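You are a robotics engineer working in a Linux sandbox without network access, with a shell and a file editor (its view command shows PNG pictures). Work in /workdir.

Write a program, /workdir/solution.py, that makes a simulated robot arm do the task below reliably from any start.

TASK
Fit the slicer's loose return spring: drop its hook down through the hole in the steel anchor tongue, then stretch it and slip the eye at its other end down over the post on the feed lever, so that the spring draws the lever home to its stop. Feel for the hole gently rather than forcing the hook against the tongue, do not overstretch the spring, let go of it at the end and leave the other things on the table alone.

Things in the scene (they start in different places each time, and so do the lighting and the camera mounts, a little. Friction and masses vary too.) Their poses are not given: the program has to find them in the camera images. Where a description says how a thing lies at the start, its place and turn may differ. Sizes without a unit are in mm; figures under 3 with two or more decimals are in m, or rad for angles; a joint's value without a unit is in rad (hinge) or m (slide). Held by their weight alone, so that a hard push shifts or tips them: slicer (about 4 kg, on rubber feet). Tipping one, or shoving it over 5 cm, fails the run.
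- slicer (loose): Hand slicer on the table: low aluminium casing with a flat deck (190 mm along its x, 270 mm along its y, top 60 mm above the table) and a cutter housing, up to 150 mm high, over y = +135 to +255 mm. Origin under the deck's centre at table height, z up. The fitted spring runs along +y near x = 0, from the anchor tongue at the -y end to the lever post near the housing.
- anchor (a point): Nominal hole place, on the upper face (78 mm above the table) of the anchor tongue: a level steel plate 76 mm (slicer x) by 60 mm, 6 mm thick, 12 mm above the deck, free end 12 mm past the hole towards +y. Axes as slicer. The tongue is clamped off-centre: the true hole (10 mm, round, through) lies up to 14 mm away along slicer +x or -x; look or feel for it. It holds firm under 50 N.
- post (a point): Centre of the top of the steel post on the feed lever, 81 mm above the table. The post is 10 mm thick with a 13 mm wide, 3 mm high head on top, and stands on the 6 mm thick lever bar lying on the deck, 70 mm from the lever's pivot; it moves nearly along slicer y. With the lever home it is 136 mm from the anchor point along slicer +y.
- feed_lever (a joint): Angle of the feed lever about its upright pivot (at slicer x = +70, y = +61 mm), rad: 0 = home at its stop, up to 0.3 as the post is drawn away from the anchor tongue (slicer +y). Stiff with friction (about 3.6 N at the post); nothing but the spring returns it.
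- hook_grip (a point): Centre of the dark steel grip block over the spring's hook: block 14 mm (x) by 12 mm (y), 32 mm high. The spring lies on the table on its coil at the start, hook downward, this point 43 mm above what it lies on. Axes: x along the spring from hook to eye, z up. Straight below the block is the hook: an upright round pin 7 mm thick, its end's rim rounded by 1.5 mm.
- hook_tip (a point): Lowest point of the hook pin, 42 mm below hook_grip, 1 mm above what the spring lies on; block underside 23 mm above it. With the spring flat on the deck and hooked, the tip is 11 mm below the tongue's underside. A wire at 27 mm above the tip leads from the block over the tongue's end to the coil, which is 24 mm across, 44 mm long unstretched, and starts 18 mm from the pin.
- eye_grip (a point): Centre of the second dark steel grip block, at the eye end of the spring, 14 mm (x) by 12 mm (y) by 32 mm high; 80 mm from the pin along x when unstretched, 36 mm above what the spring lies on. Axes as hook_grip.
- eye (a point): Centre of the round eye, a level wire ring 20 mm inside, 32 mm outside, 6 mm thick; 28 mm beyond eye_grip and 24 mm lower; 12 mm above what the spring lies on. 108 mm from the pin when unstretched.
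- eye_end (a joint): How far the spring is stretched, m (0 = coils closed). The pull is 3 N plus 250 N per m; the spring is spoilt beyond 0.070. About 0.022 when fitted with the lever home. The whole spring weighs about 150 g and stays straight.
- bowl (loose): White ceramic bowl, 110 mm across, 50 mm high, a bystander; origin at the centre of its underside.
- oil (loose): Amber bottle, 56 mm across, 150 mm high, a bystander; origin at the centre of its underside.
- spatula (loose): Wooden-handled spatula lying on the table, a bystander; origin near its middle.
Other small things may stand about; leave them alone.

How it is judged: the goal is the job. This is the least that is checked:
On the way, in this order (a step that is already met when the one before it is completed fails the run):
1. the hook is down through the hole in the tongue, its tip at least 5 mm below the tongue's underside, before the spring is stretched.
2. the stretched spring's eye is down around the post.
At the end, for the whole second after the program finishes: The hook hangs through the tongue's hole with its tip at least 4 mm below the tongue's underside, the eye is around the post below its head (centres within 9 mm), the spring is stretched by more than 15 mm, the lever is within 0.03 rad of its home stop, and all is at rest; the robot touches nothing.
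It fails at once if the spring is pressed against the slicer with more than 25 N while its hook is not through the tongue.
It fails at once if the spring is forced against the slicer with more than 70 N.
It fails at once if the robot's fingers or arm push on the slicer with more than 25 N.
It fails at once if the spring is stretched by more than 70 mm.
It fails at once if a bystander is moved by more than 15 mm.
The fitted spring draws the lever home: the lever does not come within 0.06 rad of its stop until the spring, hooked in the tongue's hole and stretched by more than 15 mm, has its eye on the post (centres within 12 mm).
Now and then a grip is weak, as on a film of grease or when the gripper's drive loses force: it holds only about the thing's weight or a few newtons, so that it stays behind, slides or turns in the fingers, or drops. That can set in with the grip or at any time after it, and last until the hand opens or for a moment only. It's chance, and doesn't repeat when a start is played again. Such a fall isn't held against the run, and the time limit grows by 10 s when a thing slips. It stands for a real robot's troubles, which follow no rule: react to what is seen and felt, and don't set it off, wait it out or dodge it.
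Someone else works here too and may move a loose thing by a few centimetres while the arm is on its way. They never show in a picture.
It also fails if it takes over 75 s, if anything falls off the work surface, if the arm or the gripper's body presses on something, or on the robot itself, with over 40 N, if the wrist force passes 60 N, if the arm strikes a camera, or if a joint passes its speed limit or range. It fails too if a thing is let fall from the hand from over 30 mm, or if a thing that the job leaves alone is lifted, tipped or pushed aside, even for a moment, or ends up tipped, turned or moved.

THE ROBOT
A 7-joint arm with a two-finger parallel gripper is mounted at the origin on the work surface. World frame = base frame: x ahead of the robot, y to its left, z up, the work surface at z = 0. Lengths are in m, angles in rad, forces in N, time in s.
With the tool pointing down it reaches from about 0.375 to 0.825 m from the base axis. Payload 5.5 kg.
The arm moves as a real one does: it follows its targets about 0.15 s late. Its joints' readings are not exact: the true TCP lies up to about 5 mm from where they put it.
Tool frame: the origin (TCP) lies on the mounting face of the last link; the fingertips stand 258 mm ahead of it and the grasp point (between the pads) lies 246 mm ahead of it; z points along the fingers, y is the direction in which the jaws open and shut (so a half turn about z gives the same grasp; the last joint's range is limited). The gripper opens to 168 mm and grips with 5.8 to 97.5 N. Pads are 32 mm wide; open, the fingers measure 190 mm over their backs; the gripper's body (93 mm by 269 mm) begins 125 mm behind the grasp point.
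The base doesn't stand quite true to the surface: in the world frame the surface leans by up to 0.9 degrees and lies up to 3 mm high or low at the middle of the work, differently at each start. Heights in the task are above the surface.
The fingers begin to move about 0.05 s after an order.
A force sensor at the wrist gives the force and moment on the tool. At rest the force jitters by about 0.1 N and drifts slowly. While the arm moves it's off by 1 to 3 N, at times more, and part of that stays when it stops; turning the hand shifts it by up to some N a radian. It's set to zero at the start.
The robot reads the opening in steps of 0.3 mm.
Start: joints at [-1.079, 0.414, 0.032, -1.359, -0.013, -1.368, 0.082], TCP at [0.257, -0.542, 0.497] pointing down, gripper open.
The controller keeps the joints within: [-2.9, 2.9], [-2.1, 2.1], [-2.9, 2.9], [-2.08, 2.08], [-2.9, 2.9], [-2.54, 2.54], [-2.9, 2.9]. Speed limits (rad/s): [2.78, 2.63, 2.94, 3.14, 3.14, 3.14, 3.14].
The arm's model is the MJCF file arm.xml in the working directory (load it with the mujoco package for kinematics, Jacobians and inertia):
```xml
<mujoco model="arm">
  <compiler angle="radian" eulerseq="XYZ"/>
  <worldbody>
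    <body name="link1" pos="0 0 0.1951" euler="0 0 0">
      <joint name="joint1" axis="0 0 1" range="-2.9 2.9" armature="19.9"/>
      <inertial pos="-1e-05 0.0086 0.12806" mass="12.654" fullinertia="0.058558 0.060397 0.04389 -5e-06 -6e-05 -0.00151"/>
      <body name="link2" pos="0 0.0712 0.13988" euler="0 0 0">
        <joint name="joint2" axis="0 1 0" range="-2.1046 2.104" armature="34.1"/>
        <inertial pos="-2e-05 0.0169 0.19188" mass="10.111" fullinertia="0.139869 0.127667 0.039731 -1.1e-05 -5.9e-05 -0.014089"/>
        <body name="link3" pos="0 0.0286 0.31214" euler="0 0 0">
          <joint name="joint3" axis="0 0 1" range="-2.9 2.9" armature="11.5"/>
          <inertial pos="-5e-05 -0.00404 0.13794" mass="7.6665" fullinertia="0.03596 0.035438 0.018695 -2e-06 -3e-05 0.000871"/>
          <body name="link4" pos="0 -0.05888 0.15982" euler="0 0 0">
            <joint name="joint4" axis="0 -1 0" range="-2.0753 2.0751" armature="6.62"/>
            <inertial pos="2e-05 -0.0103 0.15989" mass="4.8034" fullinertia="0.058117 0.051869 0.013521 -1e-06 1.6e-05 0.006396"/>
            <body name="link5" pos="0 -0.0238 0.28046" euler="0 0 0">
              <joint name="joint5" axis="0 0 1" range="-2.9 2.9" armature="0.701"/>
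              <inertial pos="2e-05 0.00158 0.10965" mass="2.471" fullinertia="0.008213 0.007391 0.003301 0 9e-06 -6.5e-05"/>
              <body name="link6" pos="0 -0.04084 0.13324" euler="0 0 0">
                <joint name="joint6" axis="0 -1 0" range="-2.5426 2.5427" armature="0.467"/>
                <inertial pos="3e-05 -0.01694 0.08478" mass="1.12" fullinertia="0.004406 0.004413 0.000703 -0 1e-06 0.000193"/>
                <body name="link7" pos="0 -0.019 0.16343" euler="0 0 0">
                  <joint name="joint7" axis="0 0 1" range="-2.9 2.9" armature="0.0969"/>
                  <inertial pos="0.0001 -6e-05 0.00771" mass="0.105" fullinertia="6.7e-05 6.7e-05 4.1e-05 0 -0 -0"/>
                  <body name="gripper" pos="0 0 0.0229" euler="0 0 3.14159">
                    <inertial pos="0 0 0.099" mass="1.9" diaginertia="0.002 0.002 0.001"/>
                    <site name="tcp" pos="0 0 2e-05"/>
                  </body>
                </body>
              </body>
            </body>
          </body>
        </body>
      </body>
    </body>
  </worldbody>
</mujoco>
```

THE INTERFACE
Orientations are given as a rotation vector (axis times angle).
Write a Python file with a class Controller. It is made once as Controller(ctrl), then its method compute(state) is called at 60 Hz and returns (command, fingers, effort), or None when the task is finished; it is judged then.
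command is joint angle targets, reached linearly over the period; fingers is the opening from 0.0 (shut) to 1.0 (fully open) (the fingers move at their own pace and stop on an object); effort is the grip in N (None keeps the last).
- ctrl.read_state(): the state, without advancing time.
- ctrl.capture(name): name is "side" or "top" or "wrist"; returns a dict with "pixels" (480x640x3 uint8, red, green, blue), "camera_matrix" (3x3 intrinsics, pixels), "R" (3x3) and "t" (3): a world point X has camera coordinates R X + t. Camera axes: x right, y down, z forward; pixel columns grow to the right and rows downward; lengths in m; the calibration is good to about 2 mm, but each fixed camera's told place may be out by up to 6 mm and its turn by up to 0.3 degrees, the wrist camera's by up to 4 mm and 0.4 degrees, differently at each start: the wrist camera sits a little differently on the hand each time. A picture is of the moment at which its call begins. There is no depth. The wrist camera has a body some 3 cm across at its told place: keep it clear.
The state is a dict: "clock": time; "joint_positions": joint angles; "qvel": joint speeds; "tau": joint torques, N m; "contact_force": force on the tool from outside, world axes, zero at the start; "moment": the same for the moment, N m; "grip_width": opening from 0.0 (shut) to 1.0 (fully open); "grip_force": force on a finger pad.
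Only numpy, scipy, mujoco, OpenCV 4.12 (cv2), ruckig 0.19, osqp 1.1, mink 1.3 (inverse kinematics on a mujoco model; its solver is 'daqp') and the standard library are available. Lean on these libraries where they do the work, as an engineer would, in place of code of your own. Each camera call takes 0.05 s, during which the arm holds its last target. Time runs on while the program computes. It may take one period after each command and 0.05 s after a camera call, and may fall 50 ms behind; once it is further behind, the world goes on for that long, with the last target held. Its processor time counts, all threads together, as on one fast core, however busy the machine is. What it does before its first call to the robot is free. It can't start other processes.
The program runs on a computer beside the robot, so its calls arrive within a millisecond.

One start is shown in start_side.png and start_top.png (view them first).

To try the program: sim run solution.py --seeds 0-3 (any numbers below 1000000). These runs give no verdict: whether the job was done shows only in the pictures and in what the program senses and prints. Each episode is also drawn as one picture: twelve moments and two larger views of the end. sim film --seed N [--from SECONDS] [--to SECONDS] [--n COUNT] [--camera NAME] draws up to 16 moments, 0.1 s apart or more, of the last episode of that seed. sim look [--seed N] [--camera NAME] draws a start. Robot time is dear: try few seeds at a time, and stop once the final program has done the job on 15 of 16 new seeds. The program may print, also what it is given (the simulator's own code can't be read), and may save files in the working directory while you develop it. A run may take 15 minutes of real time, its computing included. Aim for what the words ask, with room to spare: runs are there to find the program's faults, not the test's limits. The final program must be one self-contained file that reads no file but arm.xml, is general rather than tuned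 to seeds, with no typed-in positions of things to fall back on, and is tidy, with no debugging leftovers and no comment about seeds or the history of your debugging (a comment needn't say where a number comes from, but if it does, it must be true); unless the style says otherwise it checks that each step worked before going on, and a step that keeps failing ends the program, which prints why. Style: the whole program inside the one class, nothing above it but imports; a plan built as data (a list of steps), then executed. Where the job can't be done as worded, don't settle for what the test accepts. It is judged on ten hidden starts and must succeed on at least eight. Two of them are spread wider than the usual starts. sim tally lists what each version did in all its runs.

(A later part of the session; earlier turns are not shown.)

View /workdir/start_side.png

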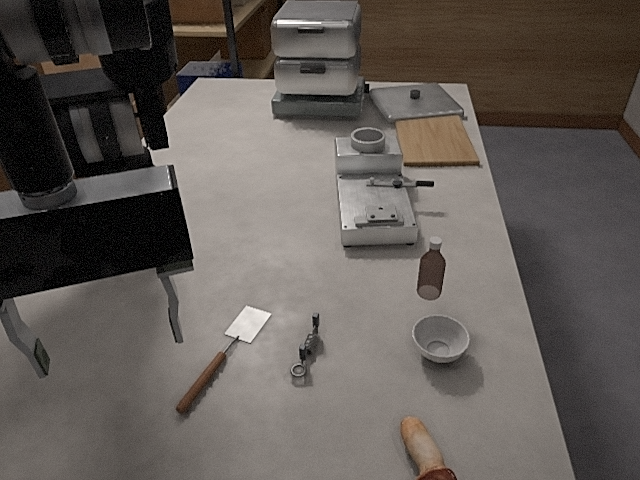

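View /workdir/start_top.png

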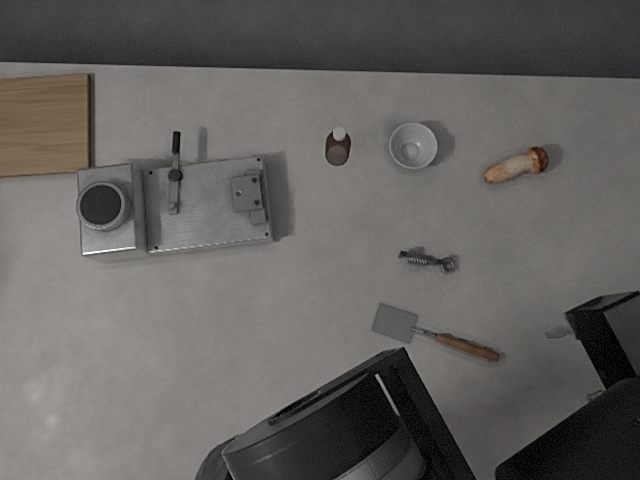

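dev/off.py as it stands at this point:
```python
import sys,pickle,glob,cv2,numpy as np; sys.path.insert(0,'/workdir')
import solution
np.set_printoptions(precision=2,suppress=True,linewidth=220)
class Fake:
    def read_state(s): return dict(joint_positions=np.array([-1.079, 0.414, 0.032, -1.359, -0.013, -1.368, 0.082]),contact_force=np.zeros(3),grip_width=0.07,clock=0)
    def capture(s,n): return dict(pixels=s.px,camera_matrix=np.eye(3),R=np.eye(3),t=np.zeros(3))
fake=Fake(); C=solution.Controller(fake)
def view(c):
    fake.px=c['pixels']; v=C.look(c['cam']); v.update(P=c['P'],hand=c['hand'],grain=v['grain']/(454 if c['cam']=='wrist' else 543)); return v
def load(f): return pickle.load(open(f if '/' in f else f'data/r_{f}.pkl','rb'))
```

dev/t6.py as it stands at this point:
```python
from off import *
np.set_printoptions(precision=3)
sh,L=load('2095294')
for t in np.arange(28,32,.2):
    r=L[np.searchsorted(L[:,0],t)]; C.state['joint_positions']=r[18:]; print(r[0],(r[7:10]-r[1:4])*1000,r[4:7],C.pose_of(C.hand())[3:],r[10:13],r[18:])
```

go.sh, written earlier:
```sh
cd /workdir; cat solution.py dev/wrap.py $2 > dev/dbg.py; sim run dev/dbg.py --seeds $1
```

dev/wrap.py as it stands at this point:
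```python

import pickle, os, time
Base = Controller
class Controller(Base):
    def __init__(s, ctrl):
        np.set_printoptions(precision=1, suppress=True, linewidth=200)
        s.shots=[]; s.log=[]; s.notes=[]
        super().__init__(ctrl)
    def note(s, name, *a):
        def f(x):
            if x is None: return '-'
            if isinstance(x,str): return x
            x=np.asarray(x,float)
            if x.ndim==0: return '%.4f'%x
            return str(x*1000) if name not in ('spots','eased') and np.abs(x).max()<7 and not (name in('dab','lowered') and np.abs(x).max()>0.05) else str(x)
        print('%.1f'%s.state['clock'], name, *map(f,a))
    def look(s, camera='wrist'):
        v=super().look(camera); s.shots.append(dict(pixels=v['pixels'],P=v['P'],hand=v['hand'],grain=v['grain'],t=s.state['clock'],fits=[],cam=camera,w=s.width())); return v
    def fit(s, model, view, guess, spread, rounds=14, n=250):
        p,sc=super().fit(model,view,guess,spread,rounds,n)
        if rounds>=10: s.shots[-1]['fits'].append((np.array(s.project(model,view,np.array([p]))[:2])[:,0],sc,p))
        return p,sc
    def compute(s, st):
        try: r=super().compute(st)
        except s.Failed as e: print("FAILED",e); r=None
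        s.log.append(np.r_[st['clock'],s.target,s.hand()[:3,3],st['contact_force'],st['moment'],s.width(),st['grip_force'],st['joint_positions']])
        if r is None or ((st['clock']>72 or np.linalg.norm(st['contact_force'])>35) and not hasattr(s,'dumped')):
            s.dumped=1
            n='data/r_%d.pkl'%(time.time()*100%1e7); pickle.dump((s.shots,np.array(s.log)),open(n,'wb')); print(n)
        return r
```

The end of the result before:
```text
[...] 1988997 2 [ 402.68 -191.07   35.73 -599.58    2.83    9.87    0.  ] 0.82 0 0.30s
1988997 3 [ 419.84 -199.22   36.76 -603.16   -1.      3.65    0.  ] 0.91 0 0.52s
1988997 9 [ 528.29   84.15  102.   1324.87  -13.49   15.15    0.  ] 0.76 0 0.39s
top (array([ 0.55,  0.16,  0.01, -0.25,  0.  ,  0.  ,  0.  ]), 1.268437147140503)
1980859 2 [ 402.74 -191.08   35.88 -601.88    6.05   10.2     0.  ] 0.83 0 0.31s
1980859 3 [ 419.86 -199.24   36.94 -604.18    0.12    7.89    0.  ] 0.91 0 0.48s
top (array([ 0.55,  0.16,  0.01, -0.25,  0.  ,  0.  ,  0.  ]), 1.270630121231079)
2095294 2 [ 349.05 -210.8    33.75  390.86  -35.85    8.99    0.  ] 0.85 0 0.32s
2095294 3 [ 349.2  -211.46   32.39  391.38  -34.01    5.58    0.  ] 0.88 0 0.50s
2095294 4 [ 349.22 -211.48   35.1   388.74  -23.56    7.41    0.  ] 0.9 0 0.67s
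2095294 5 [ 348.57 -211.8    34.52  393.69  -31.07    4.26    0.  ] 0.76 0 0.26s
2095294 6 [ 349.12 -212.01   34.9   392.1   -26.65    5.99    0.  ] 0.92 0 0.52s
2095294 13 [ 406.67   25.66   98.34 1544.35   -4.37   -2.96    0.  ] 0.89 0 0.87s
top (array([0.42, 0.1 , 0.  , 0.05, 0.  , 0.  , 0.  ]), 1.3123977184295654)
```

```bash
cd /workdir; bash dev/go.sh 7 dev/i1.py | grep -v '  rest\|  parts'
```

```text
seed 7: stopped at 75.00 s: out of time (75.0 s, 4.47 s of it while the program computed)
  peaks (forces smoothed over 0.04 s; joint_speed as a share of its limit): {'wrist_N': 28.41, 'joint_speed': 0.69}
  printed:
    0.0 pads [ 0.4  0.  -0.5  2.6  0.   0.   0. ] 1.6446
    0.1 top slicer [ 464.5   88.5    3.5 -162.6    0.     0.     0. ] 1.2609
    0.1 spots [ 0.4 -0.2  0.   0.   0.   0.   0. ] [1.1 0.6 0.5 0.5]
    2.5 found [ 401.1 -213.5   35.5    0.6  -35.5   13.8    0. ] 0.8171 0.0000
    4.2 spring [ 401.9 -213.5   35.8    3.3  -25.     7.     0. ] 0.8673
    5.4 spring [ 402.  -213.2   37.8   -0.2  -19.    14.8    0. ] 0.8926
    7.5 held [ -0.1  -0.1   0.3   1.5 -18.3  10.9   0. ] 1.0063
    8.6 s, find_slicer: the spring has slipped out of the fingers
    9.9 found - -1.0000 0.0000
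    9.9 s, find_spring: the spring is not where it was expected
    12.8 top slicer [ 464.5   88.4    3.9 -162.8    0.     0.     0. ] 1.2592
    12.8 spots [ 0.4 -0.2  0.   1.   0.   0.   0. ] [0.8 0.6 0.5 0.5]
    15.6 found [ 422.8 -220.7    8.7  748.4  -41.4   47.3    0. ] 0.8631 1.0000
    18.3 spring [ 423.4 -219.7    8.8  745.3  -53.7   24.9    0. ] 0.9824
    19.5 spring [ 423.5 -219.4    8.4  745.3  -64.1   24.4    0. ] 0.9389
    24.8 slicer [ 462.7   90.4    2.  -174.9    0.1    2.5   -5.7] 1.0622
    29.3 spring [429.   64.5  75.4 135.6 -13.8  13.9   0. ] 1.0110
    42.0 found [424.1  93.1  98.8 150.5 -33.9  10.3   0. ] 0.8685 0.0000
    43.6 spring [424.2  93.8 101.4 148.5 -22.5  11.6   0. ] 0.9136
    44.7 spring [424.3  93.8 102.3 148.5 -19.2  13.4   0. ] 0.9118
    46.7 held [ -0.7   0.1   0.3   0.1 -12.1   4.7   0. ] 0.9639
    48.6 held [ -1.    0.2   0.6  -2.3 -10.4  -3.5   0. ] 1.0907
    48.6 slicer [ 462.5   91.7    2.7 -170.5    2.3    5.6   -5.8] 1.2183
    49.9 held [-0.8  0.3  0.4 -3.4 -9.8 -2.9  0. ] 1.0218
    49.9 slicer [ 462.5   92.3    2.8 -170.7    3.8   10.9   -5.7] 1.2755
    49.9 tongue [ 462.5   92.3    2.8 -170.7    3.8   10.9   -5.7] 1.2250
    51.1 held [-0.9  0.2  0.9 -3.6 -7.4 -1.   0. ] 1.0794
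    51.1 in place [-0.5  0.6  0.4] 0.8470
    56.2 dab [0. 0.] 0.0190 [ 0.1 -0.2  3.1] [ 0.2 -0.1  3.1]
    56.2 held [ -0.8   0.5   1.   -6.1 -11.5  -2.5   0. ] 0.8783
    57.6 spring [ 444.3   17.6  102.9 1368.   -12.8   -1.3    0. ] 0.9104
    57.6 in place [-0.5 -0.8  0.1] 0.9805
    57.6 tip [  0.2  -0.3 -19.1]
    58.6 lever [ 540.7  140.1    3.2 -392.5    3.8   10.9    0. ] 1.0251 0.2218 [-1.2 -0.4  0. ]
    58.6 spring [ 443.4   17.5  103.6 1366.1  -13.8   -9.6    0. ] 0.7853
    59.7 spring [ 443.2   17.6  102.6 1362.5  -16.5   -0.6    0. ] 0.8026
    62.6 held [ -0.4  -0.2  -0.9  -3.1 -15.1  -1.2   0. ] 0.8022
    62.6 pull 13.1042 13.2447
    62.6 miss [-0.9 -2.1 -1.7]
    63.0 held [ -0.5  -0.2  -1.4  -3.7 -18.9  -0.8   0. ] 0.8288
    63.0 pull 13.2725 13.2170
    63.0 miss [-1.2 -2.1 -2. ]
    63.3 held [ -0.7  -0.2  -1.9  -3.8 -21.4  -0.7   0. ] 0.8164
    63.3 pull 13.1868 13.2121
    63.3 miss [-1.4 -2.1 -2.4]
    63.3 s, stretch_spring: the eye keeps shifting in the fingers
    67.8 found [ 443.9   17.4  100.3 1366.5  -22.1   -5.2    0. ] 0.8377 0.0000
    69.5 spring [ 443.7   17.7  100.4 1366.9  -23.7    0.6    0. ] 0.8980
    69.5 in place [-0.7 -1.2  0.1] 1.0085
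    69.5 tip [ -0.4   0.2 -21.7]
    70.5 lever [ 540.6  139.7    3.2 -392.5    3.8   10.9    0. ] 1.0209 0.2218 [-1.3 -0.8  0. ]
    70.5 spring [ 443.    17.   100.8 1367.   -22.8  -11.6    0. ] 0.7773
    71.7 spring [ 442.7   17.2  100.  1362.4  -22.4   -5.2    0. ] 0.8429
    data/r_2130956.pkl
    74.6 held [ -0.4  -0.1  -0.8  -2.  -19.3  -6.2   0. ] 0.8785
    74.6 pull 13.2102 12.9368
    74.6 miss [-2.3 -2.6 -1.5]
seed 7 drawn, picture: /workdir/pics/film_16_7.png
1 run
```

```bash
cd /workdir; cat > dev/t6.py <<'E'
from off import *
np.set_printoptions(precision=3)
sh,L=load(sys.argv[1])
for t in np.arange(*map(float,sys.argv[2:5])):
    r=L[np.searchsorted(L[:,0],t)]; print('%.1f'%r[0],r[1:7],((r[7:10]-r[1:4])*1000).round(1),r[10:13].round(1),'%.1f'%(r[16]*1000),r[18:] if len(sys.argv)>5 else '')
E
python dev/t6.py 2130956 60 63.5 .3 q;  python dev/t6.py 2130956 19.5 41 .25; sim film --seed 7 --from 26 --to 41 --n 12 --camera side
```

```text
60.0 [ 0.46   0.096  0.097  1.363 -0.     0.   ] [ 0.3 -0.   0.5] [-4.8 -0.8 -0.1] 32.0 [ 0.297  0.306 -0.    -1.93   0.    -0.905 -1.067]
60.3 [ 0.46   0.096  0.097  1.363 -0.     0.   ] [ 0.2 -0.   0.3] [-4.7 -1.   0. ] 32.0 [ 0.297  0.306 -0.    -1.93   0.    -0.905 -1.066]
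60.6 [ 0.46   0.096  0.097  1.363 -0.     0.   ] [0.1 0.2 0.2] [-4.3 -1.1  1.2] 11.5 [ 0.297  0.306 -0.    -1.93   0.    -0.905 -1.066]
60.9 [ 0.46   0.096  0.098  1.363 -0.008  0.   ] [ 0.1  0.4 -0.5] [-3.7 -0.9  3.9] 11.5 [ 0.297  0.307 -0.    -1.93   0.    -0.905 -1.066]
61.2 [ 0.459  0.093  0.109  1.362 -0.158  0.001] [-2.1  5.8 -9.7] [-3.4 -4.   4.9] 11.5 [ 0.24   0.286 -0.002 -1.942  0.092 -0.891 -1.192]
61.5 [ 0.46   0.095  0.111  1.362 -0.174  0.001] [-2.4 -4.3 -2.6] [-4.1  1.2  1.6] 11.5 [ 0.19   0.268 -0.064 -1.943  0.231 -0.89  -1.37 ]
61.8 [ 0.463  0.11   0.111  1.358 -0.16   0.001] [-2.2 -9.4 -0.7] [-6.2 -6.9 -2.7] 11.5 [ 0.218  0.272 -0.068 -1.932  0.225 -0.891 -1.339]
62.1 [ 0.467  0.125  0.112  1.354 -0.146  0.001] [-2.8 -9.2 -0.7] [ -6.1 -10.2  -1.8] 11.5 [ 0.231  0.272 -0.029 -1.927  0.19  -0.891 -1.267]
62.4 [ 0.469  0.136  0.112  1.351 -0.136  0.001] [-1.7 -5.4 -0.6] [ -6.8 -13.2  -2.1] 11.5 [ 0.251  0.277 -0.004 -1.917  0.161 -0.893 -1.201]
62.7 [ 0.469  0.136  0.112  1.351 -0.136  0.001] [-1.2 -2.  -0.8] [ -7.  -13.9  -2.1] 11.5 [ 0.26   0.28  -0.003 -1.913  0.155 -0.894 -1.186]
63.0 [ 0.469  0.136  0.113  1.351 -0.136  0.001] [-1.2 -2.1 -1.5] [ -6.5 -14.2  -2. ] 11.5 [ 0.261  0.28  -0.003 -1.913  0.155 -0.895 -1.185]
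63.3 [ 0.469  0.136  0.113  1.351 -0.136  0.001] [-1.3 -2.1 -1.8] [ -6.3 -14.   -2.2] 11.5 [ 0.261  0.28  -0.003 -1.913  0.155 -0.896 -1.185]
19.5 [ 0.428 -0.224  0.017  2.316 -0.     0.   ] [-0.5 -0.4 -0.4] [-4.3 -3.  -0.3] 32.0 
19.8 [ 0.428 -0.224  0.016  2.316 -0.     0.   ] [-0.  -0.1  0.1] [-4.1 -3.  -0.1] 32.0 
20.0 [ 0.428 -0.224  0.016  2.316 -0.     0.   ] [-0.   0.   0.1] [-4.2 -3.  -0.1] 32.0 
20.2 [ 0.428 -0.224  0.015  2.316 -0.     0.   ] [ 0.3 -0.1  1.3] [-4.1 -2.8 -0.1] 32.0 
20.5 [ 0.428 -0.224  0.014  2.316 -0.     0.   ] [ 0.4 -0.1  1.3] [-4.3 -3.  -0. ] 32.0 
20.8 [ 0.428 -0.224  0.012  2.316 -0.     0.   ] [ 0.5 -0.2  1.1] [-4.  -3.   0.3] 32.0 
21.0 [ 0.428 -0.224  0.011  2.316 -0.     0.   ] [ 0.1 -0.   1. ] [-4.  -2.7  0.1] 32.0 
21.2 [ 0.428 -0.224  0.01   2.316 -0.     0.   ] [ 0.  -0.  -0.1] [-5.1 -1.5 17.3] 32.0 
21.5 [ 0.428 -0.224  0.012  2.316 -0.     0.   ] [ 0.  -0.  -2.1] [-3.9 -1.8 25. ] 32.0 
21.8 [ 0.428 -0.224  0.012  2.316 -0.     0.   ] [ 0.4  0.4 -2.1] [10.8  7.8 21.7] 29.7 
22.0 [ 0.428 -0.224  0.012  2.316 -0.     0.   ] [ 0.4  0.7 -2.2] [ 6.2  7.4 19.8] 13.7 
22.2 [ 0.428 -0.224  0.013  2.316 -0.     0.   ] [ 0.3  0.7 -3.5] [ 6.2  7.4 19.7] 13.7 
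22.5 [ 0.428 -0.224  0.059  2.316 -0.     0.   ] [ -5.6   2.7 -39.4] [-5.3 -3.5 -4.2] 13.5 
22.8 [ 0.428 -0.224  0.154  2.316 -0.     0.   ] [ -3.    1.3 -64. ] [-3.5 -2.5 -3.4] 13.5 
23.0 [ 0.428 -0.224  0.207  2.316 -0.     0.   ] [  1.6  -0.9 -28.3] [-4.5 -3.2  0.2] 13.5 
23.2 [ 0.428 -0.222  0.21   2.308 -0.     0.   ] [-0.1 -2.1 -2.7] [-4.  -3.1 -1.4] 13.5 
23.5 [ 0.432 -0.18   0.211  2.11  -0.     0.   ] [ -1.8 -33.5  -1.5] [-3.8 -5.4 -2.4] 13.5 
23.8 [ 0.439 -0.093  0.213  1.701 -0.     0.   ] [ -5.2 -56.5  -1. ] [-4.  -2.3 -1.8] 13.5 
24.0 [ 0.445 -0.036  0.214  1.434 -0.     0.   ] [ -3.8 -30.5  -0.6] [-4.3  2.  -1.7] 13.5 
24.2 [ 0.445 -0.03   0.214  1.408 -0.     0.   ] [-0.3  5.2 -1.3] [-4.5  1.4 -1.6] 13.5 
24.5 [ 0.445 -0.03   0.214  1.408 -0.     0.   ] [-0.7 -0.8  0.5] [-4.6 -0.7 -1.6] 13.5 
24.8 [ 0.445 -0.03   0.214  1.408  0.     0.   ] [-0.6  1.  -0.2] [-4.9 -0.9 -1.5] 13.5 
25.0 [ 0.445 -0.03   0.214  1.408  0.     0.   ] [-0.3  0.2 -0.5] [-4.8 -1.2 -1.5] 13.5 
25.3 [ 0.442 -0.011  0.214  1.471  0.005  0.014] [  3.2 -17.2  -0.5] [-5.3 -2.4 -1. ] 13.5 
25.5 [0.432 0.046 0.214 1.653 0.021 0.054] [  5.7 -37.3   0.2] [-4.2 -1.7 -1.6] 13.5 
25.8 [0.43  0.059 0.214 1.695 0.024 0.063] [ 0.9 -1.5  0.2] [-5.2  1.3 -1.6] 13.5 
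26.0 [0.43  0.059 0.192 1.695 0.024 0.063] [ 0.2 -1.1 19.2] [-5.1 -2.1 -0.2] 13.5 
26.3 [0.43  0.059 0.154 1.695 0.024 0.063] [ 0.1 -0.9 23.9] [-5.2 -2.6 -2. ] 13.5 
26.5 [0.43  0.059 0.117 1.695 0.024 0.063] [-0.1 -0.6 23.9] [-4.2 -1.7 -2. ] 13.5 
26.8 [0.43  0.059 0.087 1.695 0.024 0.063] [-0.3 -0.7 16.8] [-5.4 -1.2 -2.2] 13.5 
27.0 [0.43  0.059 0.086 1.695 0.024 0.063] [-0.5 -1.9  0.4] [-4.6 -1.8 -2.1] 13.5 
27.3 [0.43  0.059 0.086 1.695 0.024 0.063] [ 0.4 -0.2  0.2] [-4.5 -1.8 -1.3] 13.5 
27.5 [0.43  0.059 0.084 1.695 0.024 0.063] [0.2 0.2 1.6] [-4.7 -1.5 -1.5] 13.5 
27.8 [0.43  0.059 0.082 1.695 0.024 0.063] [0.5 0.1 2.2] [-4.8 -1.8 -1.3] 13.5 
28.0 [0.43  0.059 0.082 1.695 0.024 0.063] [ 0.1  0.  -0.7] [-3.9 -1.4  1.8] 13.7 
28.3 [0.43  0.059 0.082 1.695 0.024 0.063] [-0.2 -0.  -0.7] [-4.7 -1.7  0.2] 31.4 
28.5 [0.43  0.059 0.084 1.695 0.024 0.063] [-0.2 -0.  -2.8] [-4.6 -1.8  0.4] 32.0 
28.8 [0.43  0.059 0.116 1.695 0.024 0.063] [ -3.9  -0.3 -24.5] [-4.9 -2.3 -0.8] 32.0 
29.0 [0.43  0.059 0.137 1.695 0.024 0.063] [ 0.5  1.3 -8.4] [-4.9 -2.3  1. ] 32.0 
29.3 [0.43  0.059 0.137 1.695 0.024 0.063] [-0.2  0.4 -0.2] [-4.6 -1.5  0.1] 32.0 
29.5 [ 0.43   0.059  0.136  1.695 -0.007  0.06 ] [ 0.  -0.3  0.8] [-4.4 -0.6  0.3] 32.0 
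29.8 [ 0.43   0.059  0.132  1.699 -0.192  0.041] [-3.9  1.8  1.4] [-5.  -1.5  0.4] 32.0 
30.0 [ 0.43   0.059  0.127  1.702 -0.392  0.021] [-0.4 -0.7  4.3] [-4.1 -1.8  0.5] 32.0 
30.3 [ 0.43   0.058  0.123  1.706 -0.574  0.003] [-0.2  0.4  3.5] [-4.2 -2.8  0.5] 32.0 
30.5 [ 0.43   0.058  0.122  1.706 -0.6    0.   ] [-0.3 -2.  -1.3] [-4.5 -3.8 -1.1] 32.0 
30.8 [ 0.43   0.058  0.108  1.706 -0.6    0.   ] [ 0.4 -0.2 11.8] [-5.6 -2.5  0.7] 32.0 
31.0 [ 0.43   0.058  0.093  1.706 -0.6    0.   ] [0.4 0.3 9.9] [-4.7 -2.8 -0.8] 32.0 
31.3 [ 0.43   0.058  0.09   1.706 -0.6   -0.   ] [-0.6  0.4  0.7] [-4.9 -2.7 -0.9] 32.0 
31.5 [ 0.43   0.058  0.09   1.706 -0.6   -0.   ] [ 0.   0.  -0.1] [-4.6 -2.8 -0.4] 32.0 
31.8 [ 0.43   0.058  0.089  1.706 -0.6   -0.   ] [0.1 0.1 1. ] [-4.7 -2.8 -0.3] 32.0 
32.0 [ 0.43   0.058  0.087  1.706 -0.6   -0.   ] [ 0.3 -0.3  1.4] [-5.  -2.8 -0.3] 32.0 
32.3 [ 0.43   0.058  0.086  1.706 -0.6   -0.   ] [ 0.  -0.2  0.9] [-4.7 -2.7 -0.4] 32.0 
32.5 [ 0.43   0.058  0.084  1.706 -0.6   -0.   ] [-0.  -0.1  0.9] [-4.9 -2.6 -0.5] 32.0 
32.8 [ 0.43   0.058  0.083  1.706 -0.6   -0.   ] [-0.  -0.   0.9] [-4.7 -2.9 -0.4] 32.0 
33.0 [ 0.43   0.058  0.081  1.706 -0.6   -0.   ] [-0.   0.1  0.9] [-4.6 -2.6 -0.4] 32.0 
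33.3 [ 0.43   0.058  0.08   1.706 -0.6   -0.   ] [-0.   0.1  0.9] [-4.6 -2.9 -0.2] 32.0 
33.5 [ 0.43   0.058  0.081  1.706 -0.6   -0.   ] [-0.1  0.2 -0.9] [-3.9 -5.4  7.9] 32.0 
33.8 [ 0.43   0.058  0.082  1.706 -0.6   -0.   ] [-0.1  0.2 -2.2] [-4.  -5.4  7.8] 32.0 
34.0 [ 0.43   0.058  0.082  1.706 -0.6   -0.   ] [-0.1  0.2 -2.2] [-5.2 -3.   8.3] 13.5 
34.3 [ 0.43   0.058  0.082  1.706 -0.6   -0.   ] [-0.1  0.3 -2.2] [-5.3 -2.9  8.1] 13.5 
34.5 [ 0.43   0.058  0.092  1.706 -0.6   -0.   ] [ -0.1   0.3 -12. ] [-4.1 -2.8  0.6] 13.5 
34.8 [ 0.43   0.058  0.102  1.706 -0.6    0.   ] [-0.4  0.5 -4.7] [-4.5 -2.7 -0.5] 13.5 
35.0 [ 0.429  0.061  0.104  1.705 -0.504  0.   ] [ 0.7 -2.9 -1.2] [-4.6 -3.  -1.9] 13.5 
35.3 [ 0.429  0.066  0.107  1.702 -0.304  0.001] [-0.2 -4.3 -2.2] [-4.4 -2.7 -2.6] 13.5 
35.5 [ 0.428  0.071  0.11   1.699 -0.104  0.001] [-0.1 -3.5 -0.6] [-5.3 -2.6 -1.5] 13.5 
35.8 [0.427 0.076 0.113 1.696 0.096 0.002] [-0.8 -2.8 -0.5] [-5.1 -1.4 -3.1] 13.5 
36.0 [0.427 0.081 0.116 1.692 0.296 0.003] [ 2.9 -2.5  1.9] [-5.5 -1.7 -2.2] 13.5 
36.3 [0.426 0.085 0.119 1.689 0.496 0.003] [ 1.8 -2.   1.1] [-5.  -0.1 -0.7] 13.5 
36.5 [0.425 0.09  0.122 1.686 0.695 0.004] [ 0.5 -4.6  0.4] [-5.1 -0.7 -1.3] 13.5 
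36.8 [0.425 0.093 0.123 1.685 0.784 0.004] [ 0.3 -0.7 -0.5] [-5.3  0.3 -2.4] 13.5 
37.0 [0.425 0.093 0.123 1.685 0.784 0.004] [-0.1 -0.7  0.7] [-4.8 -0.2 -1.7] 13.5 
37.3 [0.425 0.093 0.123 1.685 0.784 0.004] [0.3 0.2 1.1] [-4.7 -0.3 -2.1] 13.5 
37.5 [0.425 0.093 0.121 1.685 0.784 0.004] [ 0.  -0.1  2.3] [-4.9 -0.1 -2.2] 13.5 
37.8 [0.425 0.093 0.119 1.685 0.784 0.004] [-0.3 -0.6  2.7] [-4.6  0.  -2. ] 13.5 
38.0 [0.425 0.093 0.116 1.685 0.784 0.004] [0.7 0.8 2. ] [-4.9 -0.4 -1.9] 13.5 
38.3 [0.425 0.093 0.114 1.685 0.784 0.004] [0.2 0.4 1.7] [-5.   0.1 -1.7] 13.5 
38.5 [0.425 0.093 0.115 1.685 0.784 0.004] [ 0.3  0.  -0.4] [-5.  -0.2 -0.5] 23.8 
38.8 [0.425 0.093 0.115 1.685 0.784 0.004] [ 0.2  0.  -0.4] [-5.  -0.2 -0.3] 32.0 
39.0 [0.425 0.093 0.132 1.685 0.784 0.004] [  0.4   0.2 -16.7] [-4.1  0.7 -2.4] 32.0 
39.3 [0.425 0.093 0.166 1.685 0.784 0.004] [ -0.2  -0.8 -20.6] [-4.8 -0.3 -0.3] 32.0 
39.5 [0.425 0.093 0.17  1.685 0.784 0.004] [ 0.9  0.6 -0.4] [-5.  -0.4 -0.1] 32.0 
39.8 [0.425 0.093 0.174 1.685 0.784 0.004] [ 0.  -0.3 -4. ] [-5.1 -0.4 -0.4] 32.0 
40.0 [0.425 0.093 0.206 1.685 0.784 0.004] [ -0.8  -1.1 -20.8] [-5.2 -1.2 -0.7] 32.0 
40.3 [0.424 0.092 0.211 1.68  0.779 0.004] [ 1.9  1.  -1.5] [-4.9 -0.   0.7] 32.0 
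40.5 [0.418 0.092 0.221 1.501 0.646 0.003] [ 0.5  4.  -8.5] [-5.7  0.2 -2.2] 32.0 
40.8 [0.412 0.092 0.231 1.095 0.471 0.002] [ 1.9  4.2 -6.7] [-4.2 -0.  -0.7] 32.0 
picture: /workdir/pics/part_2_7.png
```

```bash
cd /workdir; cat > dev/t9.py <<'E'
from off import *
np.set_printoptions(precision=2)
sh,L=load('2130956'); C.config.update(L[0,18:]); last=None
for r in L:
    if last is None or np.any(r[1:7]!=last): C.command(r[1:7])
    last=r[1:7]
    if (21<r[0]<22.3 or 62.3<r[0]<63.4) and int(r[0]*60)%5==0:
        C.state['joint_positions']=C.config.q; print('%.2f'%r[0],'%.4f'%r[3],'ik err',(C.hand()[:3,3]-r[1:4])*1000,'q err',(r[18:]-C.config.q)*1000,r[10:13])
E
python dev/t9.py
```

```text
21.17 0.0096 ik err [ 0.  0. -0.] q err [-0.59 -1.81  0.76  0.38 -0.41 -2.15  0.4 ] [-4.15 -3.08  0.1 ]
21.18 0.0095 ik err [ 0.  0. -0.] q err [-0.57 -1.79  0.73  0.34 -0.45 -2.16  0.36] [-4.1  -3.06  0.24]
21.25 0.0101 ik err [ 0.  0. -0.] q err [-0.39  0.05  0.54 -0.11 -0.4   0.1   0.3 ] [-5.09 -1.52 17.34]
21.42 0.0114 ik err [ 0.  0. -0.] q err [ 0.52  2.6  -0.6  -0.71  0.08  3.33 -0.18] [-3.69 -1.72 24.93]
21.43 0.0117 ik err [ 0.  0. -0.] q err [ 0.64  3.12 -0.76 -0.82  0.16  4.   -0.24] [-3.79 -1.89 24.91]
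21.50 0.0121 ik err [ 0.  0. -0.] q err [ 1.13  3.92 -1.32 -0.9   0.48  4.87 -0.55] [-3.86 -1.76 25.02]
21.67 0.0121 ik err [ 0.  0. -0.] q err [ 1.13  3.9  -1.32 -0.9   0.49  4.87 -0.56] [-3.71 -1.81 25.04]
21.68 0.0121 ik err [ 0.  0. -0.] q err [ 1.1   3.93 -1.27 -0.92  0.49  4.94 -0.55] [-3.75 -1.75 25.12]
21.75 0.0121 ik err [ 0.  0. -0.] q err [ 1.26  3.9  -1.13 -0.81  1.67  5.2  -0.46] [10.79  7.78 21.68]
21.92 0.0121 ik err [ 0.  0. -0.] q err [ 1.26  3.95 -1.14 -0.88  2.72  5.04 -0.51] [ 6.1   7.41 19.8 ]
21.93 0.0121 ik err [ 0.  0. -0.] q err [ 1.32  3.89 -1.18 -0.84  2.68  5.05 -0.49] [ 6.17  7.49 19.63]
22.00 0.0121 ik err [ 0.  0. -0.] q err [ 1.3   3.94 -1.18 -0.83  2.71  5.09 -0.51] [ 6.19  7.43 19.79]
22.17 0.0121 ik err [ 0.  0. -0.] q err [ 1.36  3.95 -1.26 -0.83  2.76  5.08 -0.57] [ 6.16  7.32 19.69]
22.18 0.0122 ik err [ 0.  0. -0.] q err [ 1.46  4.05 -1.36 -0.83  2.83  5.2  -0.58] [ 6.1   7.43 19.69]
22.25 0.0135 ik err [ 0.  0. -0.] q err [ 1.88  6.43 -1.88 -1.49  3.07  8.2  -0.81] [ 6.21  7.35 19.71]
62.34 0.1121 ik err [-0. -0.  0.] q err [-14.93  -4.59  -6.5   -8.49  10.15   2.14 -26.7 ] [ -7.38 -12.27  -2.38]
62.42 0.1121 ik err [-0. -0.  0.] q err [ -7.28  -2.24  -3.87  -5.04   4.26   1.07 -12.74] [ -6.47 -12.74  -2.03]
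62.51 0.1121 ik err [-0. -0.  0.] q err [-1.67 -0.4  -3.12 -2.85  1.3   0.47 -5.18] [ -7.06 -13.54  -2.09]
62.59 0.1121 ik err [-0. -0.  0.] q err [ 0.31  0.25 -3.05 -2.17  0.05  0.18 -2.13] [ -7.21 -13.7   -2.  ]
62.76 0.1126 ik err [-0. -0. -0.] q err [-0.08  1.27 -2.85 -2.2  -0.51  1.23 -1.07] [ -6.88 -13.8   -2.01]
62.84 0.1129 ik err [-0. -0.  0.] q err [-0.41  1.92 -2.75 -2.16 -0.51  1.49 -1.14] [ -6.88 -13.89  -2.31]
62.92 0.1129 ik err [-0. -0.  0.] q err [-0.31  1.92 -2.72 -2.03 -0.6   0.84 -0.78] [ -6.72 -14.09  -2.07]
63.01 0.1129 ik err [-0. -0.  0.] q err [-0.03  1.93 -2.69 -1.92 -0.69  0.53 -0.61] [ -6.48 -14.18  -2.02]
63.09 0.1131 ik err [-0. -0. -0.] q err [ 0.06  2.11 -2.69 -1.97 -0.67  0.72 -0.62] [ -6.41 -14.03  -2.15]
63.17 0.1133 ik err [ 0.  0. -0.] q err [ 0.07  2.52 -2.68 -2.12 -0.65  1.15 -0.74] [ -6.49 -14.08  -2.11]
63.26 0.1133 ik err [ 0.  0. -0.] q err [ 0.1   2.51 -2.64 -2.01 -0.7   0.72 -0.63] [ -6.38 -14.07  -2.29]
```

```bash
cd /workdir; sed -i "s/st\['joint_positions'\]\])/st['joint_positions'],s.config.q,st['tau']])/" dev/wrap.py; sed -i 's/r\[18:\]/r[18:25]/' dev/t6.py; cat > dev/fr.py <<'E'
    def execute(s):
        yield from s.move([0.5,0,0.25,1.57,0,0]); yield from s.wait(.6)
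        for ax in (2,0,1):
            for d,v in ((-.006,.005),(.002,.03),(.008,.03),(-.002,.03)):
                g=s.target.copy(); g[ax]+=d; yield from s.move(g,v,settle=False); yield from s.wait(.8)
E
bash dev/go.sh 7 dev/fr.py | grep data/ > dev/last; python - <<'E'
import sys; sys.path.insert(0,'dev')
from off import *
np.set_printoptions(precision=1)
sh,L=load(open('dev/last').read().strip())
L=L[L[:,0]>2.2]
for r in L[:560:7]: print('%.2f'%r[0],(r[1:4]-L[0,1:4])*1000,(r[7:10]-L[0,1:4])*1000,(r[18:25]-r[25:32])*1000,r[32:38].round())
E
```

```text
2.22 [0. 0. 0.] [-0.1 -0.4 -0.2] [-3.1 -2.3  3.2 -3.2 -1.2  2.6  5.4] [ -4. -41.  -8.  36.   1.  -4.]
2.33 [0. 0. 0.] [-0.1 -1.2  0.2] [-1.8 -1.7  0.1 -1.6 -0.7  1.3  1.4] [  8. -29. -12.  38.   1.  -4.]
2.45 [0. 0. 0.] [-0.  -0.9  0.5] [-1.8 -1.7  0.1 -0.9 -0.2  0.7  0.3] [  9. -24. -13.  38.   1.  -4.]
2.57 [0. 0. 0.] [ 0.  -0.9  0.4] [-1.8 -1.2  0.1 -0.5 -0.1  0.4  0.1] [ 13. -27. -13.  38.   1.  -4.]
2.68 [0. 0. 0.] [-0.  -0.9  0.1] [-1.8 -0.4  0.1 -0.3 -0.1  0.3  0. ] [ 18. -29. -13.  38.   1.  -4.]
2.80 [0. 0. 0.] [-0.  -0.7  0. ] [-1.4 -0.2  0.1 -0.2 -0.1  0.1  0. ] [ 16. -28. -13.  38.   1.  -4.]
2.92 [0. 0. 0.] [ 0.  -0.3 -0. ] [-0.6 -0.   0.1 -0.1 -0.   0.1  0. ] [ 15. -28. -13.  38.   1.  -4.]
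3.03 [ 0.   0.  -0.3] [ 0.  -0.1 -0. ] [-3.2 -1.   3.7 -0.4 -0.9 -0.6  0.7] [ 19. -26. -17.  38.   2.  -4.]
3.15 [ 0.   0.  -0.9] [-0.1  0.3 -0.2] [-2.9 -1.3  3.9  0.4 -0.6 -1.9  0.6] [ 17. -26. -17.  37.   1.  -3.]
3.27 [ 0.   0.  -1.5] [-0.5  0.  -0.6] [-1.  -0.8  1.3  1.3 -0.3 -3.3  0.3] [ 14. -29. -13.  35.   1.  -1.]
3.38 [ 0.  0. -2.] [-0.7  0.  -0.9] [-0.1 -0.4  0.4  2.3 -0.1 -4.7  0.1] [ 15. -29. -15.  31.   1.   2.]
3.50 [ 0.   0.  -2.6] [-0.6  0.1 -1.1] [-0.1 -0.5  0.3  3.3 -0.  -5.8  0.1] [ 16. -28. -15.  25.   1.   4.]
3.62 [ 0.   0.  -3.2] [ 0.6  0.1 -1.2] [-0.1 -0.5  0.1  4.4 -0.  -4.2  0. ] [ 16. -28. -15.  18.   1.   4.]
3.73 [ 0.   0.  -3.8] [ 0.8  0.1 -2. ] [-0.1 -0.5  0.1  3.8 -0.  -3.2 -0. ] [ 16. -28. -15.  19.   1.   4.]
3.85 [ 0.   0.  -4.4] [ 0.2 -0.  -3.2] [-0.1 -0.5  0.   2.4 -0.  -2.6  0. ] [ 16. -28. -15.  20.   1.   4.]
3.97 [ 0.  0. -5.] [ 0.1 -0.  -4. ] [-0.1 -0.5 -0.   1.9  0.  -2.3 -0. ] [ 16. -28. -15.  19.   1.   4.]
4.08 [ 0.   0.  -5.5] [ 0.1 -0.  -4.6] [-0.1 -0.5  0.   1.7 -0.  -2.1  0. ] [ 16. -28. -15.  19.   1.   4.]
4.20 [ 0.  0. -6.] [ 0.  -0.  -5.3] [-0.1 -0.4  0.   1.3 -0.  -1.7 -0. ] [ 16. -28. -15.  19.   1.   4.]
4.32 [ 0.  0. -6.] [-0.  -0.  -5.8] [-0.  -0.1 -0.   0.3 -0.  -0.5 -0. ] [ 17. -29. -15.  19.   1.   4.]
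4.43 [ 0.  0. -6.] [-0. -0. -6.] [-0.1  0.   0.   0.1  0.  -0.1 -0. ] [ 17. -28. -15.  19.   1.   4.]
4.55 [ 0.  0. -6.] [ 0. -0. -6.] [-0.   0.1 -0.   0.1  0.  -0.  -0. ] [ 17. -29. -15.  19.   1.   4.]
4.67 [ 0.  0. -6.] [ 0.1 -0.  -6. ] [-0.   0.  -0.   0.1 -0.   0.   0. ] [ 17. -29. -15.  19.   1.   4.]
4.78 [ 0.  0. -6.] [ 0. -0. -6.] [-0.1  0.1 -0.   0.1  0.   0.   0. ] [ 17. -29. -15.  19.   1.   4.]
4.90 [ 0.  0. -6.] [ 0. -0. -6.] [-0.   0.  -0.   0.1 -0.   0.   0. ] [ 17. -29. -15.  19.   1.   4.]
5.02 [ 0.  0. -6.] [ 0. -0. -6.] [-0.1  0.1 -0.   0.1 -0.   0.  -0. ] [ 17. -29. -15.  19.   1.   4.]
5.13 [ 0.   0.  -4.7] [ 0. -0. -6.] [ 0.1  0.9 -0.2 -2.2  0.   3.1 -0.1] [ 17. -31. -15.  20.   1.   3.]
5.25 [ 0.  0. -4.] [ 0. -0. -6.] [ 0.1  1.3 -0.2 -3.4  0.   4.7 -0. ] [ 16. -40. -14.  29.   1.   0.]
5.37 [ 0.  0. -4.] [ 0. -0. -6.] [ 0.1  1.3 -0.2 -3.4  0.   4.7 -0. ] [ 16. -45. -14.  35.   1.  -3.]
5.48 [ 0.  0. -4.] [-0.3 -0.1 -5.9] [ 0.1  1.3 -0.2 -3.2  0.   3.6 -0.1] [ 16. -49. -13.  39.   1.  -4.]
5.60 [ 0.  0. -4.] [-0.3 -0.1 -5.3] [ 0.1  1.2 -0.2 -1.8  0.   2.  -0.1] [ 16. -54. -13.  37.   1.  -4.]
5.72 [ 0.  0. -4.] [-0.1 -0.  -5. ] [ 0.1  1.3 -0.2 -0.9  0.   1.1 -0.1] [ 16. -60. -13.  37.   1.  -4.]
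5.83 [ 0.  0. -4.] [-0.1 -0.  -4.8] [ 0.1  1.3 -0.2 -0.5  0.   0.7 -0.1] [ 16. -65. -12.  38.   1.  -4.]
5.95 [ 0.  0. -4.] [-0.1 -0.  -4.7] [ 0.1  1.2 -0.2 -0.3  0.   0.4 -0. ] [ 15. -70. -12.  38.   1.  -4.]
6.07 [ 0.  0. -4.] [-0.1 -0.1 -4.7] [ 0.   1.3 -0.2 -0.2  0.   0.4 -0.1] [ 15. -75. -11.  38.   1.  -4.]
6.18 [ 0.   0.  -1.3] [-0.2 -0.  -4.5] [ 0.3  2.7 -0.4 -4.6  0.1  6.  -0. ] [ 15. -78. -11.  40.   1.  -4.]
6.30 [0.  0.  2.2] [-0.4 -0.  -2.5] [ 0.4  3.3 -0.5 -7.8  0.1  9.7 -0.2] [ 13. -77. -10.  40.   1.  -4.]
6.42 [0. 0. 4.] [ 0.  -0.1  1.1] [ 0.2  1.8 -0.4 -5.1  0.1  6.9 -0.1] [ 12. -73.  -8.  37.   1.  -4.]
6.53 [0. 0. 4.] [ 0.4 -0.   3.7] [ 0.2 -0.  -0.3 -0.7  0.   1.9 -0.1] [ 12. -68.  -8.  35.   1.  -4.]
6.65 [0. 0. 4.] [ 0.1 -0.   4.1] [ 0.2 -0.4 -0.3 -0.1  0.1  0.4 -0.1] [ 12. -70.  -7.  37.   1.  -4.]
6.77 [0. 0. 4.] [-0.  -0.   4.2] [ 0.2 -0.4 -0.3 -0.1  0.1  0.1 -0.1] [ 11. -68.  -7.  37.   1.  -4.]
6.88 [0. 0. 4.] [-0.1 -0.   4.1] [ 0.2 -0.3 -0.3 -0.1  0.1 -0.  -0.1] [ 10. -67.  -6.  38.   1.  -4.]
7.00 [0. 0. 4.] [-0.  -0.1  4.1] [ 0.2 -0.3 -0.3 -0.1  0.   0.  -0. ] [ 10. -65.  -5.  38.   1.  -4.]
7.12 [0. 0. 4.] [-0.1 -0.   4.1] [ 0.2 -0.4 -0.3 -0.1  0.1  0.  -0. ] [  9. -64.  -4.  38.   1.  -4.]
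7.23 [0. 0. 4.] [-0.1 -0.   4.1] [ 0.2 -0.3 -0.3 -0.1  0.1 -0.  -0. ] [  9. -62.  -4.  38.   1.  -4.]
7.35 [0.  0.  2.7] [-0.  -0.   4.1] [-0.1 -1.2 -0.   2.2 -0.  -3.1 -0. ] [  9. -60.  -4.  37.   1.  -3.]
7.47 [0. 0. 2.] [-0.1 -0.1  4.1] [-0.1 -1.6  0.   3.4 -0.  -4.7 -0. ] [ 10. -50.  -4.  28.   1.  -0.]
7.58 [0. 0. 2.] [-0.1 -0.1  4.1] [-0.  -1.5 -0.   3.4 -0.  -4.7  0. ] [ 10. -44.  -4.  22.   1.   3.]
7.70 [0. 0. 2.] [ 0.4 -0.   4.1] [-0.1 -1.6  0.   3.3 -0.  -3.5  0. ] [ 10. -38.  -4.  18.   1.   4.]
7.82 [0. 0. 2.] [ 0.3 -0.   3.5] [-0.1 -1.6  0.   1.8 -0.  -1.9  0. ] [ 10. -32.  -4.  20.   1.   4.]
7.93 [0. 0. 2.] [ 0.1 -0.   3.1] [-0.1 -1.6  0.   0.8 -0.  -1.2  0. ] [ 10. -25.  -4.  19.   1.   4.]
8.05 [0. 0. 2.] [ 0.1 -0.   2.8] [-0.1 -1.2  0.   0.5  0.  -0.7  0. ] [ 10. -26.  -4.  19.   1.   4.]
8.17 [0. 0. 2.] [ 0.  -0.   2.4] [-0.1 -0.5  0.   0.3 -0.  -0.4  0. ] [ 11. -29.  -4.  19.   1.   4.]
8.28 [-0.  0.  2.] [ 0.  -0.   2.1] [-0.   0.   0.   0.3 -0.  -0.2  0. ] [ 11. -29.  -4.  19.   1.   4.]
8.40 [-0.6  0.   2. ] [-0.1 -0.1  2. ] [-0.3  1.2  0.1  1.5 -0.1 -0.4 -0.1] [ 12. -32.  -4.  18.   1.   4.]
8.52 [-1.2  0.   2. ] [-0.5 -0.1  1.6] [-0.4  2.4  0.1  1.9 -0.1 -0.4 -0.2] [ 13. -44.  -5.  19.   1.   4.]
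8.63 [-1.8  0.   2. ] [-1.2 -0.1  1. ] [-0.5  3.6  0.2  1.9 -0.1 -0.4 -0.3] [ 14. -60.  -5.  19.   1.   4.]
8.75 [-2.4  0.   2. ] [-1.9 -0.2  0.4] [-0.6  4.8  0.1  1.9 -0.1 -0.4 -0.4] [ 16. -79.  -6.  19.   1.   4.]
8.87 [-3.  0.  2.] [-2.5 -0.3  0.5] [-0.7  4.6  0.2  1.9 -0.1 -0.4 -0.5] [ 18. -78.  -6.  19.   1.   4.]
8.98 [-3.5  0.   2. ] [-2.9 -0.1  1.3] [-0.5  3.   0.2  2.  -0.1 -0.4 -0.6] [ 16. -72.  -6.  19.   1.   4.]
9.10 [-4.1  0.   2. ] [-3.4  0.   1.8] [-0.2  2.   0.1  2.  -0.1 -0.4 -0.7] [ 16. -71.  -7.  19.   1.   4.]
9.22 [-4.7  0.   2. ] [-3.9  0.1  2. ] [-0.1  1.7  0.2  2.  -0.1 -0.4 -0.8] [ 16. -72.  -7.  19.   1.   4.]
9.33 [-5.3  0.   2. ] [-4.5  0.1  2. ] [-0.1  1.7  0.2  1.9 -0.  -0.4 -0.9] [ 16. -73.  -7.  19.   1.   4.]
9.45 [-5.9  0.   2. ] [-5.1  0.1  2. ] [-0.1  1.6  0.2  1.9 -0.  -0.4 -0.6] [ 16. -73.  -8.  19.   1.   4.]
9.57 [-6.  0.  2.] [-5.7  0.1  2. ] [ 0.   0.7  0.1  0.8 -0.  -0.2 -0.3] [ 16. -71.  -8.  19.   1.   4.]
9.68 [-6.  0.  2.] [-6.  0.  2.] [ 0.   0.   0.1  0.1 -0.1 -0.1 -0.2] [ 16. -70.  -8.  19.   1.   4.]
9.80 [-6.  0.  2.] [-6.   0.   2.1] [ 0.  -0.1  0.1  0.1 -0.   0.  -0.2] [ 16. -71.  -8.  19.   1.   4.]
9.92 [-6.  0.  2.] [-5.9  0.   2.1] [ 0.  -0.1  0.1  0.1 -0.   0.  -0. ] [ 16. -70.  -8.  19.   1.   4.]
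10.03 [-6.  0.  2.] [-5.9  0.   2.1] [ 0.  -0.1  0.1  0.1 -0.1 -0.  -0. ] [ 16. -70.  -9.  19.   1.   4.]
10.15 [-6.  0.  2.] [-6.   0.1  2.1] [ 0.1 -0.1  0.1  0.1  0.  -0.  -0. ] [ 15. -70.  -9.  19.   1.   4.]
10.27 [-6.  0.  2.] [-5.9  0.1  2.1] [ 0.  -0.1  0.1  0.1 -0.   0.  -0. ] [ 15. -70.  -9.  19.   1.   4.]
10.38 [-5.6  0.   2. ] [-5.9  0.1  2.1] [ 0.3 -0.8 -0.1 -0.8  0.1  0.2  0. ] [ 15. -69.  -9.  19.   2.   4.]
10.50 [-4.  0.  2.] [-5.9  0.1  2.1] [ 0.9 -4.  -0.5 -4.9  0.1  1.   0.2] [ 11. -49.  -7.  27.   1.   3.]
10.62 [-4.  0.  2.] [-6.   0.1  2.1] [ 0.8 -4.1 -0.4 -4.9  0.1  1.   0.2] [  9. -27.  -6.  39.   1.   3.]
10.73 [-4.  0.  2.] [-5.2  0.1  2.4] [ 0.8 -3.6 -0.4 -3.5  0.1  1.   0.2] [  7. -23.  -6.  38.   1.   2.]
10.85 [-4.  0.  2.] [-4.4  0.2  2.4] [ 0.8 -2.1 -0.4 -1.7  0.1  1.   0.3] [  5. -27.  -5.  37.   1.   1.]
10.97 [-4.  0.  2.] [-4.   0.2  2.1] [ 0.8 -0.8 -0.4 -0.9  0.1  1.   0.3] [  3. -29.  -4.  38.   1.   1.]
11.08 [-4.  0.  2.] [-3.9  0.3  1.9] [ 0.8 -0.3 -0.3 -0.5  0.1  1.   0.2] [  1. -28.  -3.  38.   1.   0.]
11.20 [-4.  0.  2.] [-3.8  0.2  2. ] [ 0.8 -0.1 -0.4 -0.3  0.1  1.   0.2] [ -1. -27.  -2.  38.   1.  -0.]
11.32 [-4.  0.  2.] [-3.7  0.3  2. ] [ 0.8 -0.1 -0.3 -0.2  0.1  1.   0.2] [ -3. -27.  -2.  38.   1.  -1.]
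11.43 [-2.8  0.   2. ] [-3.6  0.3  2. ] [ 1.2 -2.4 -0.6 -3.   0.1  1.6  0.4] [ -5. -25.  -1.  38.   1.  -1.]
```

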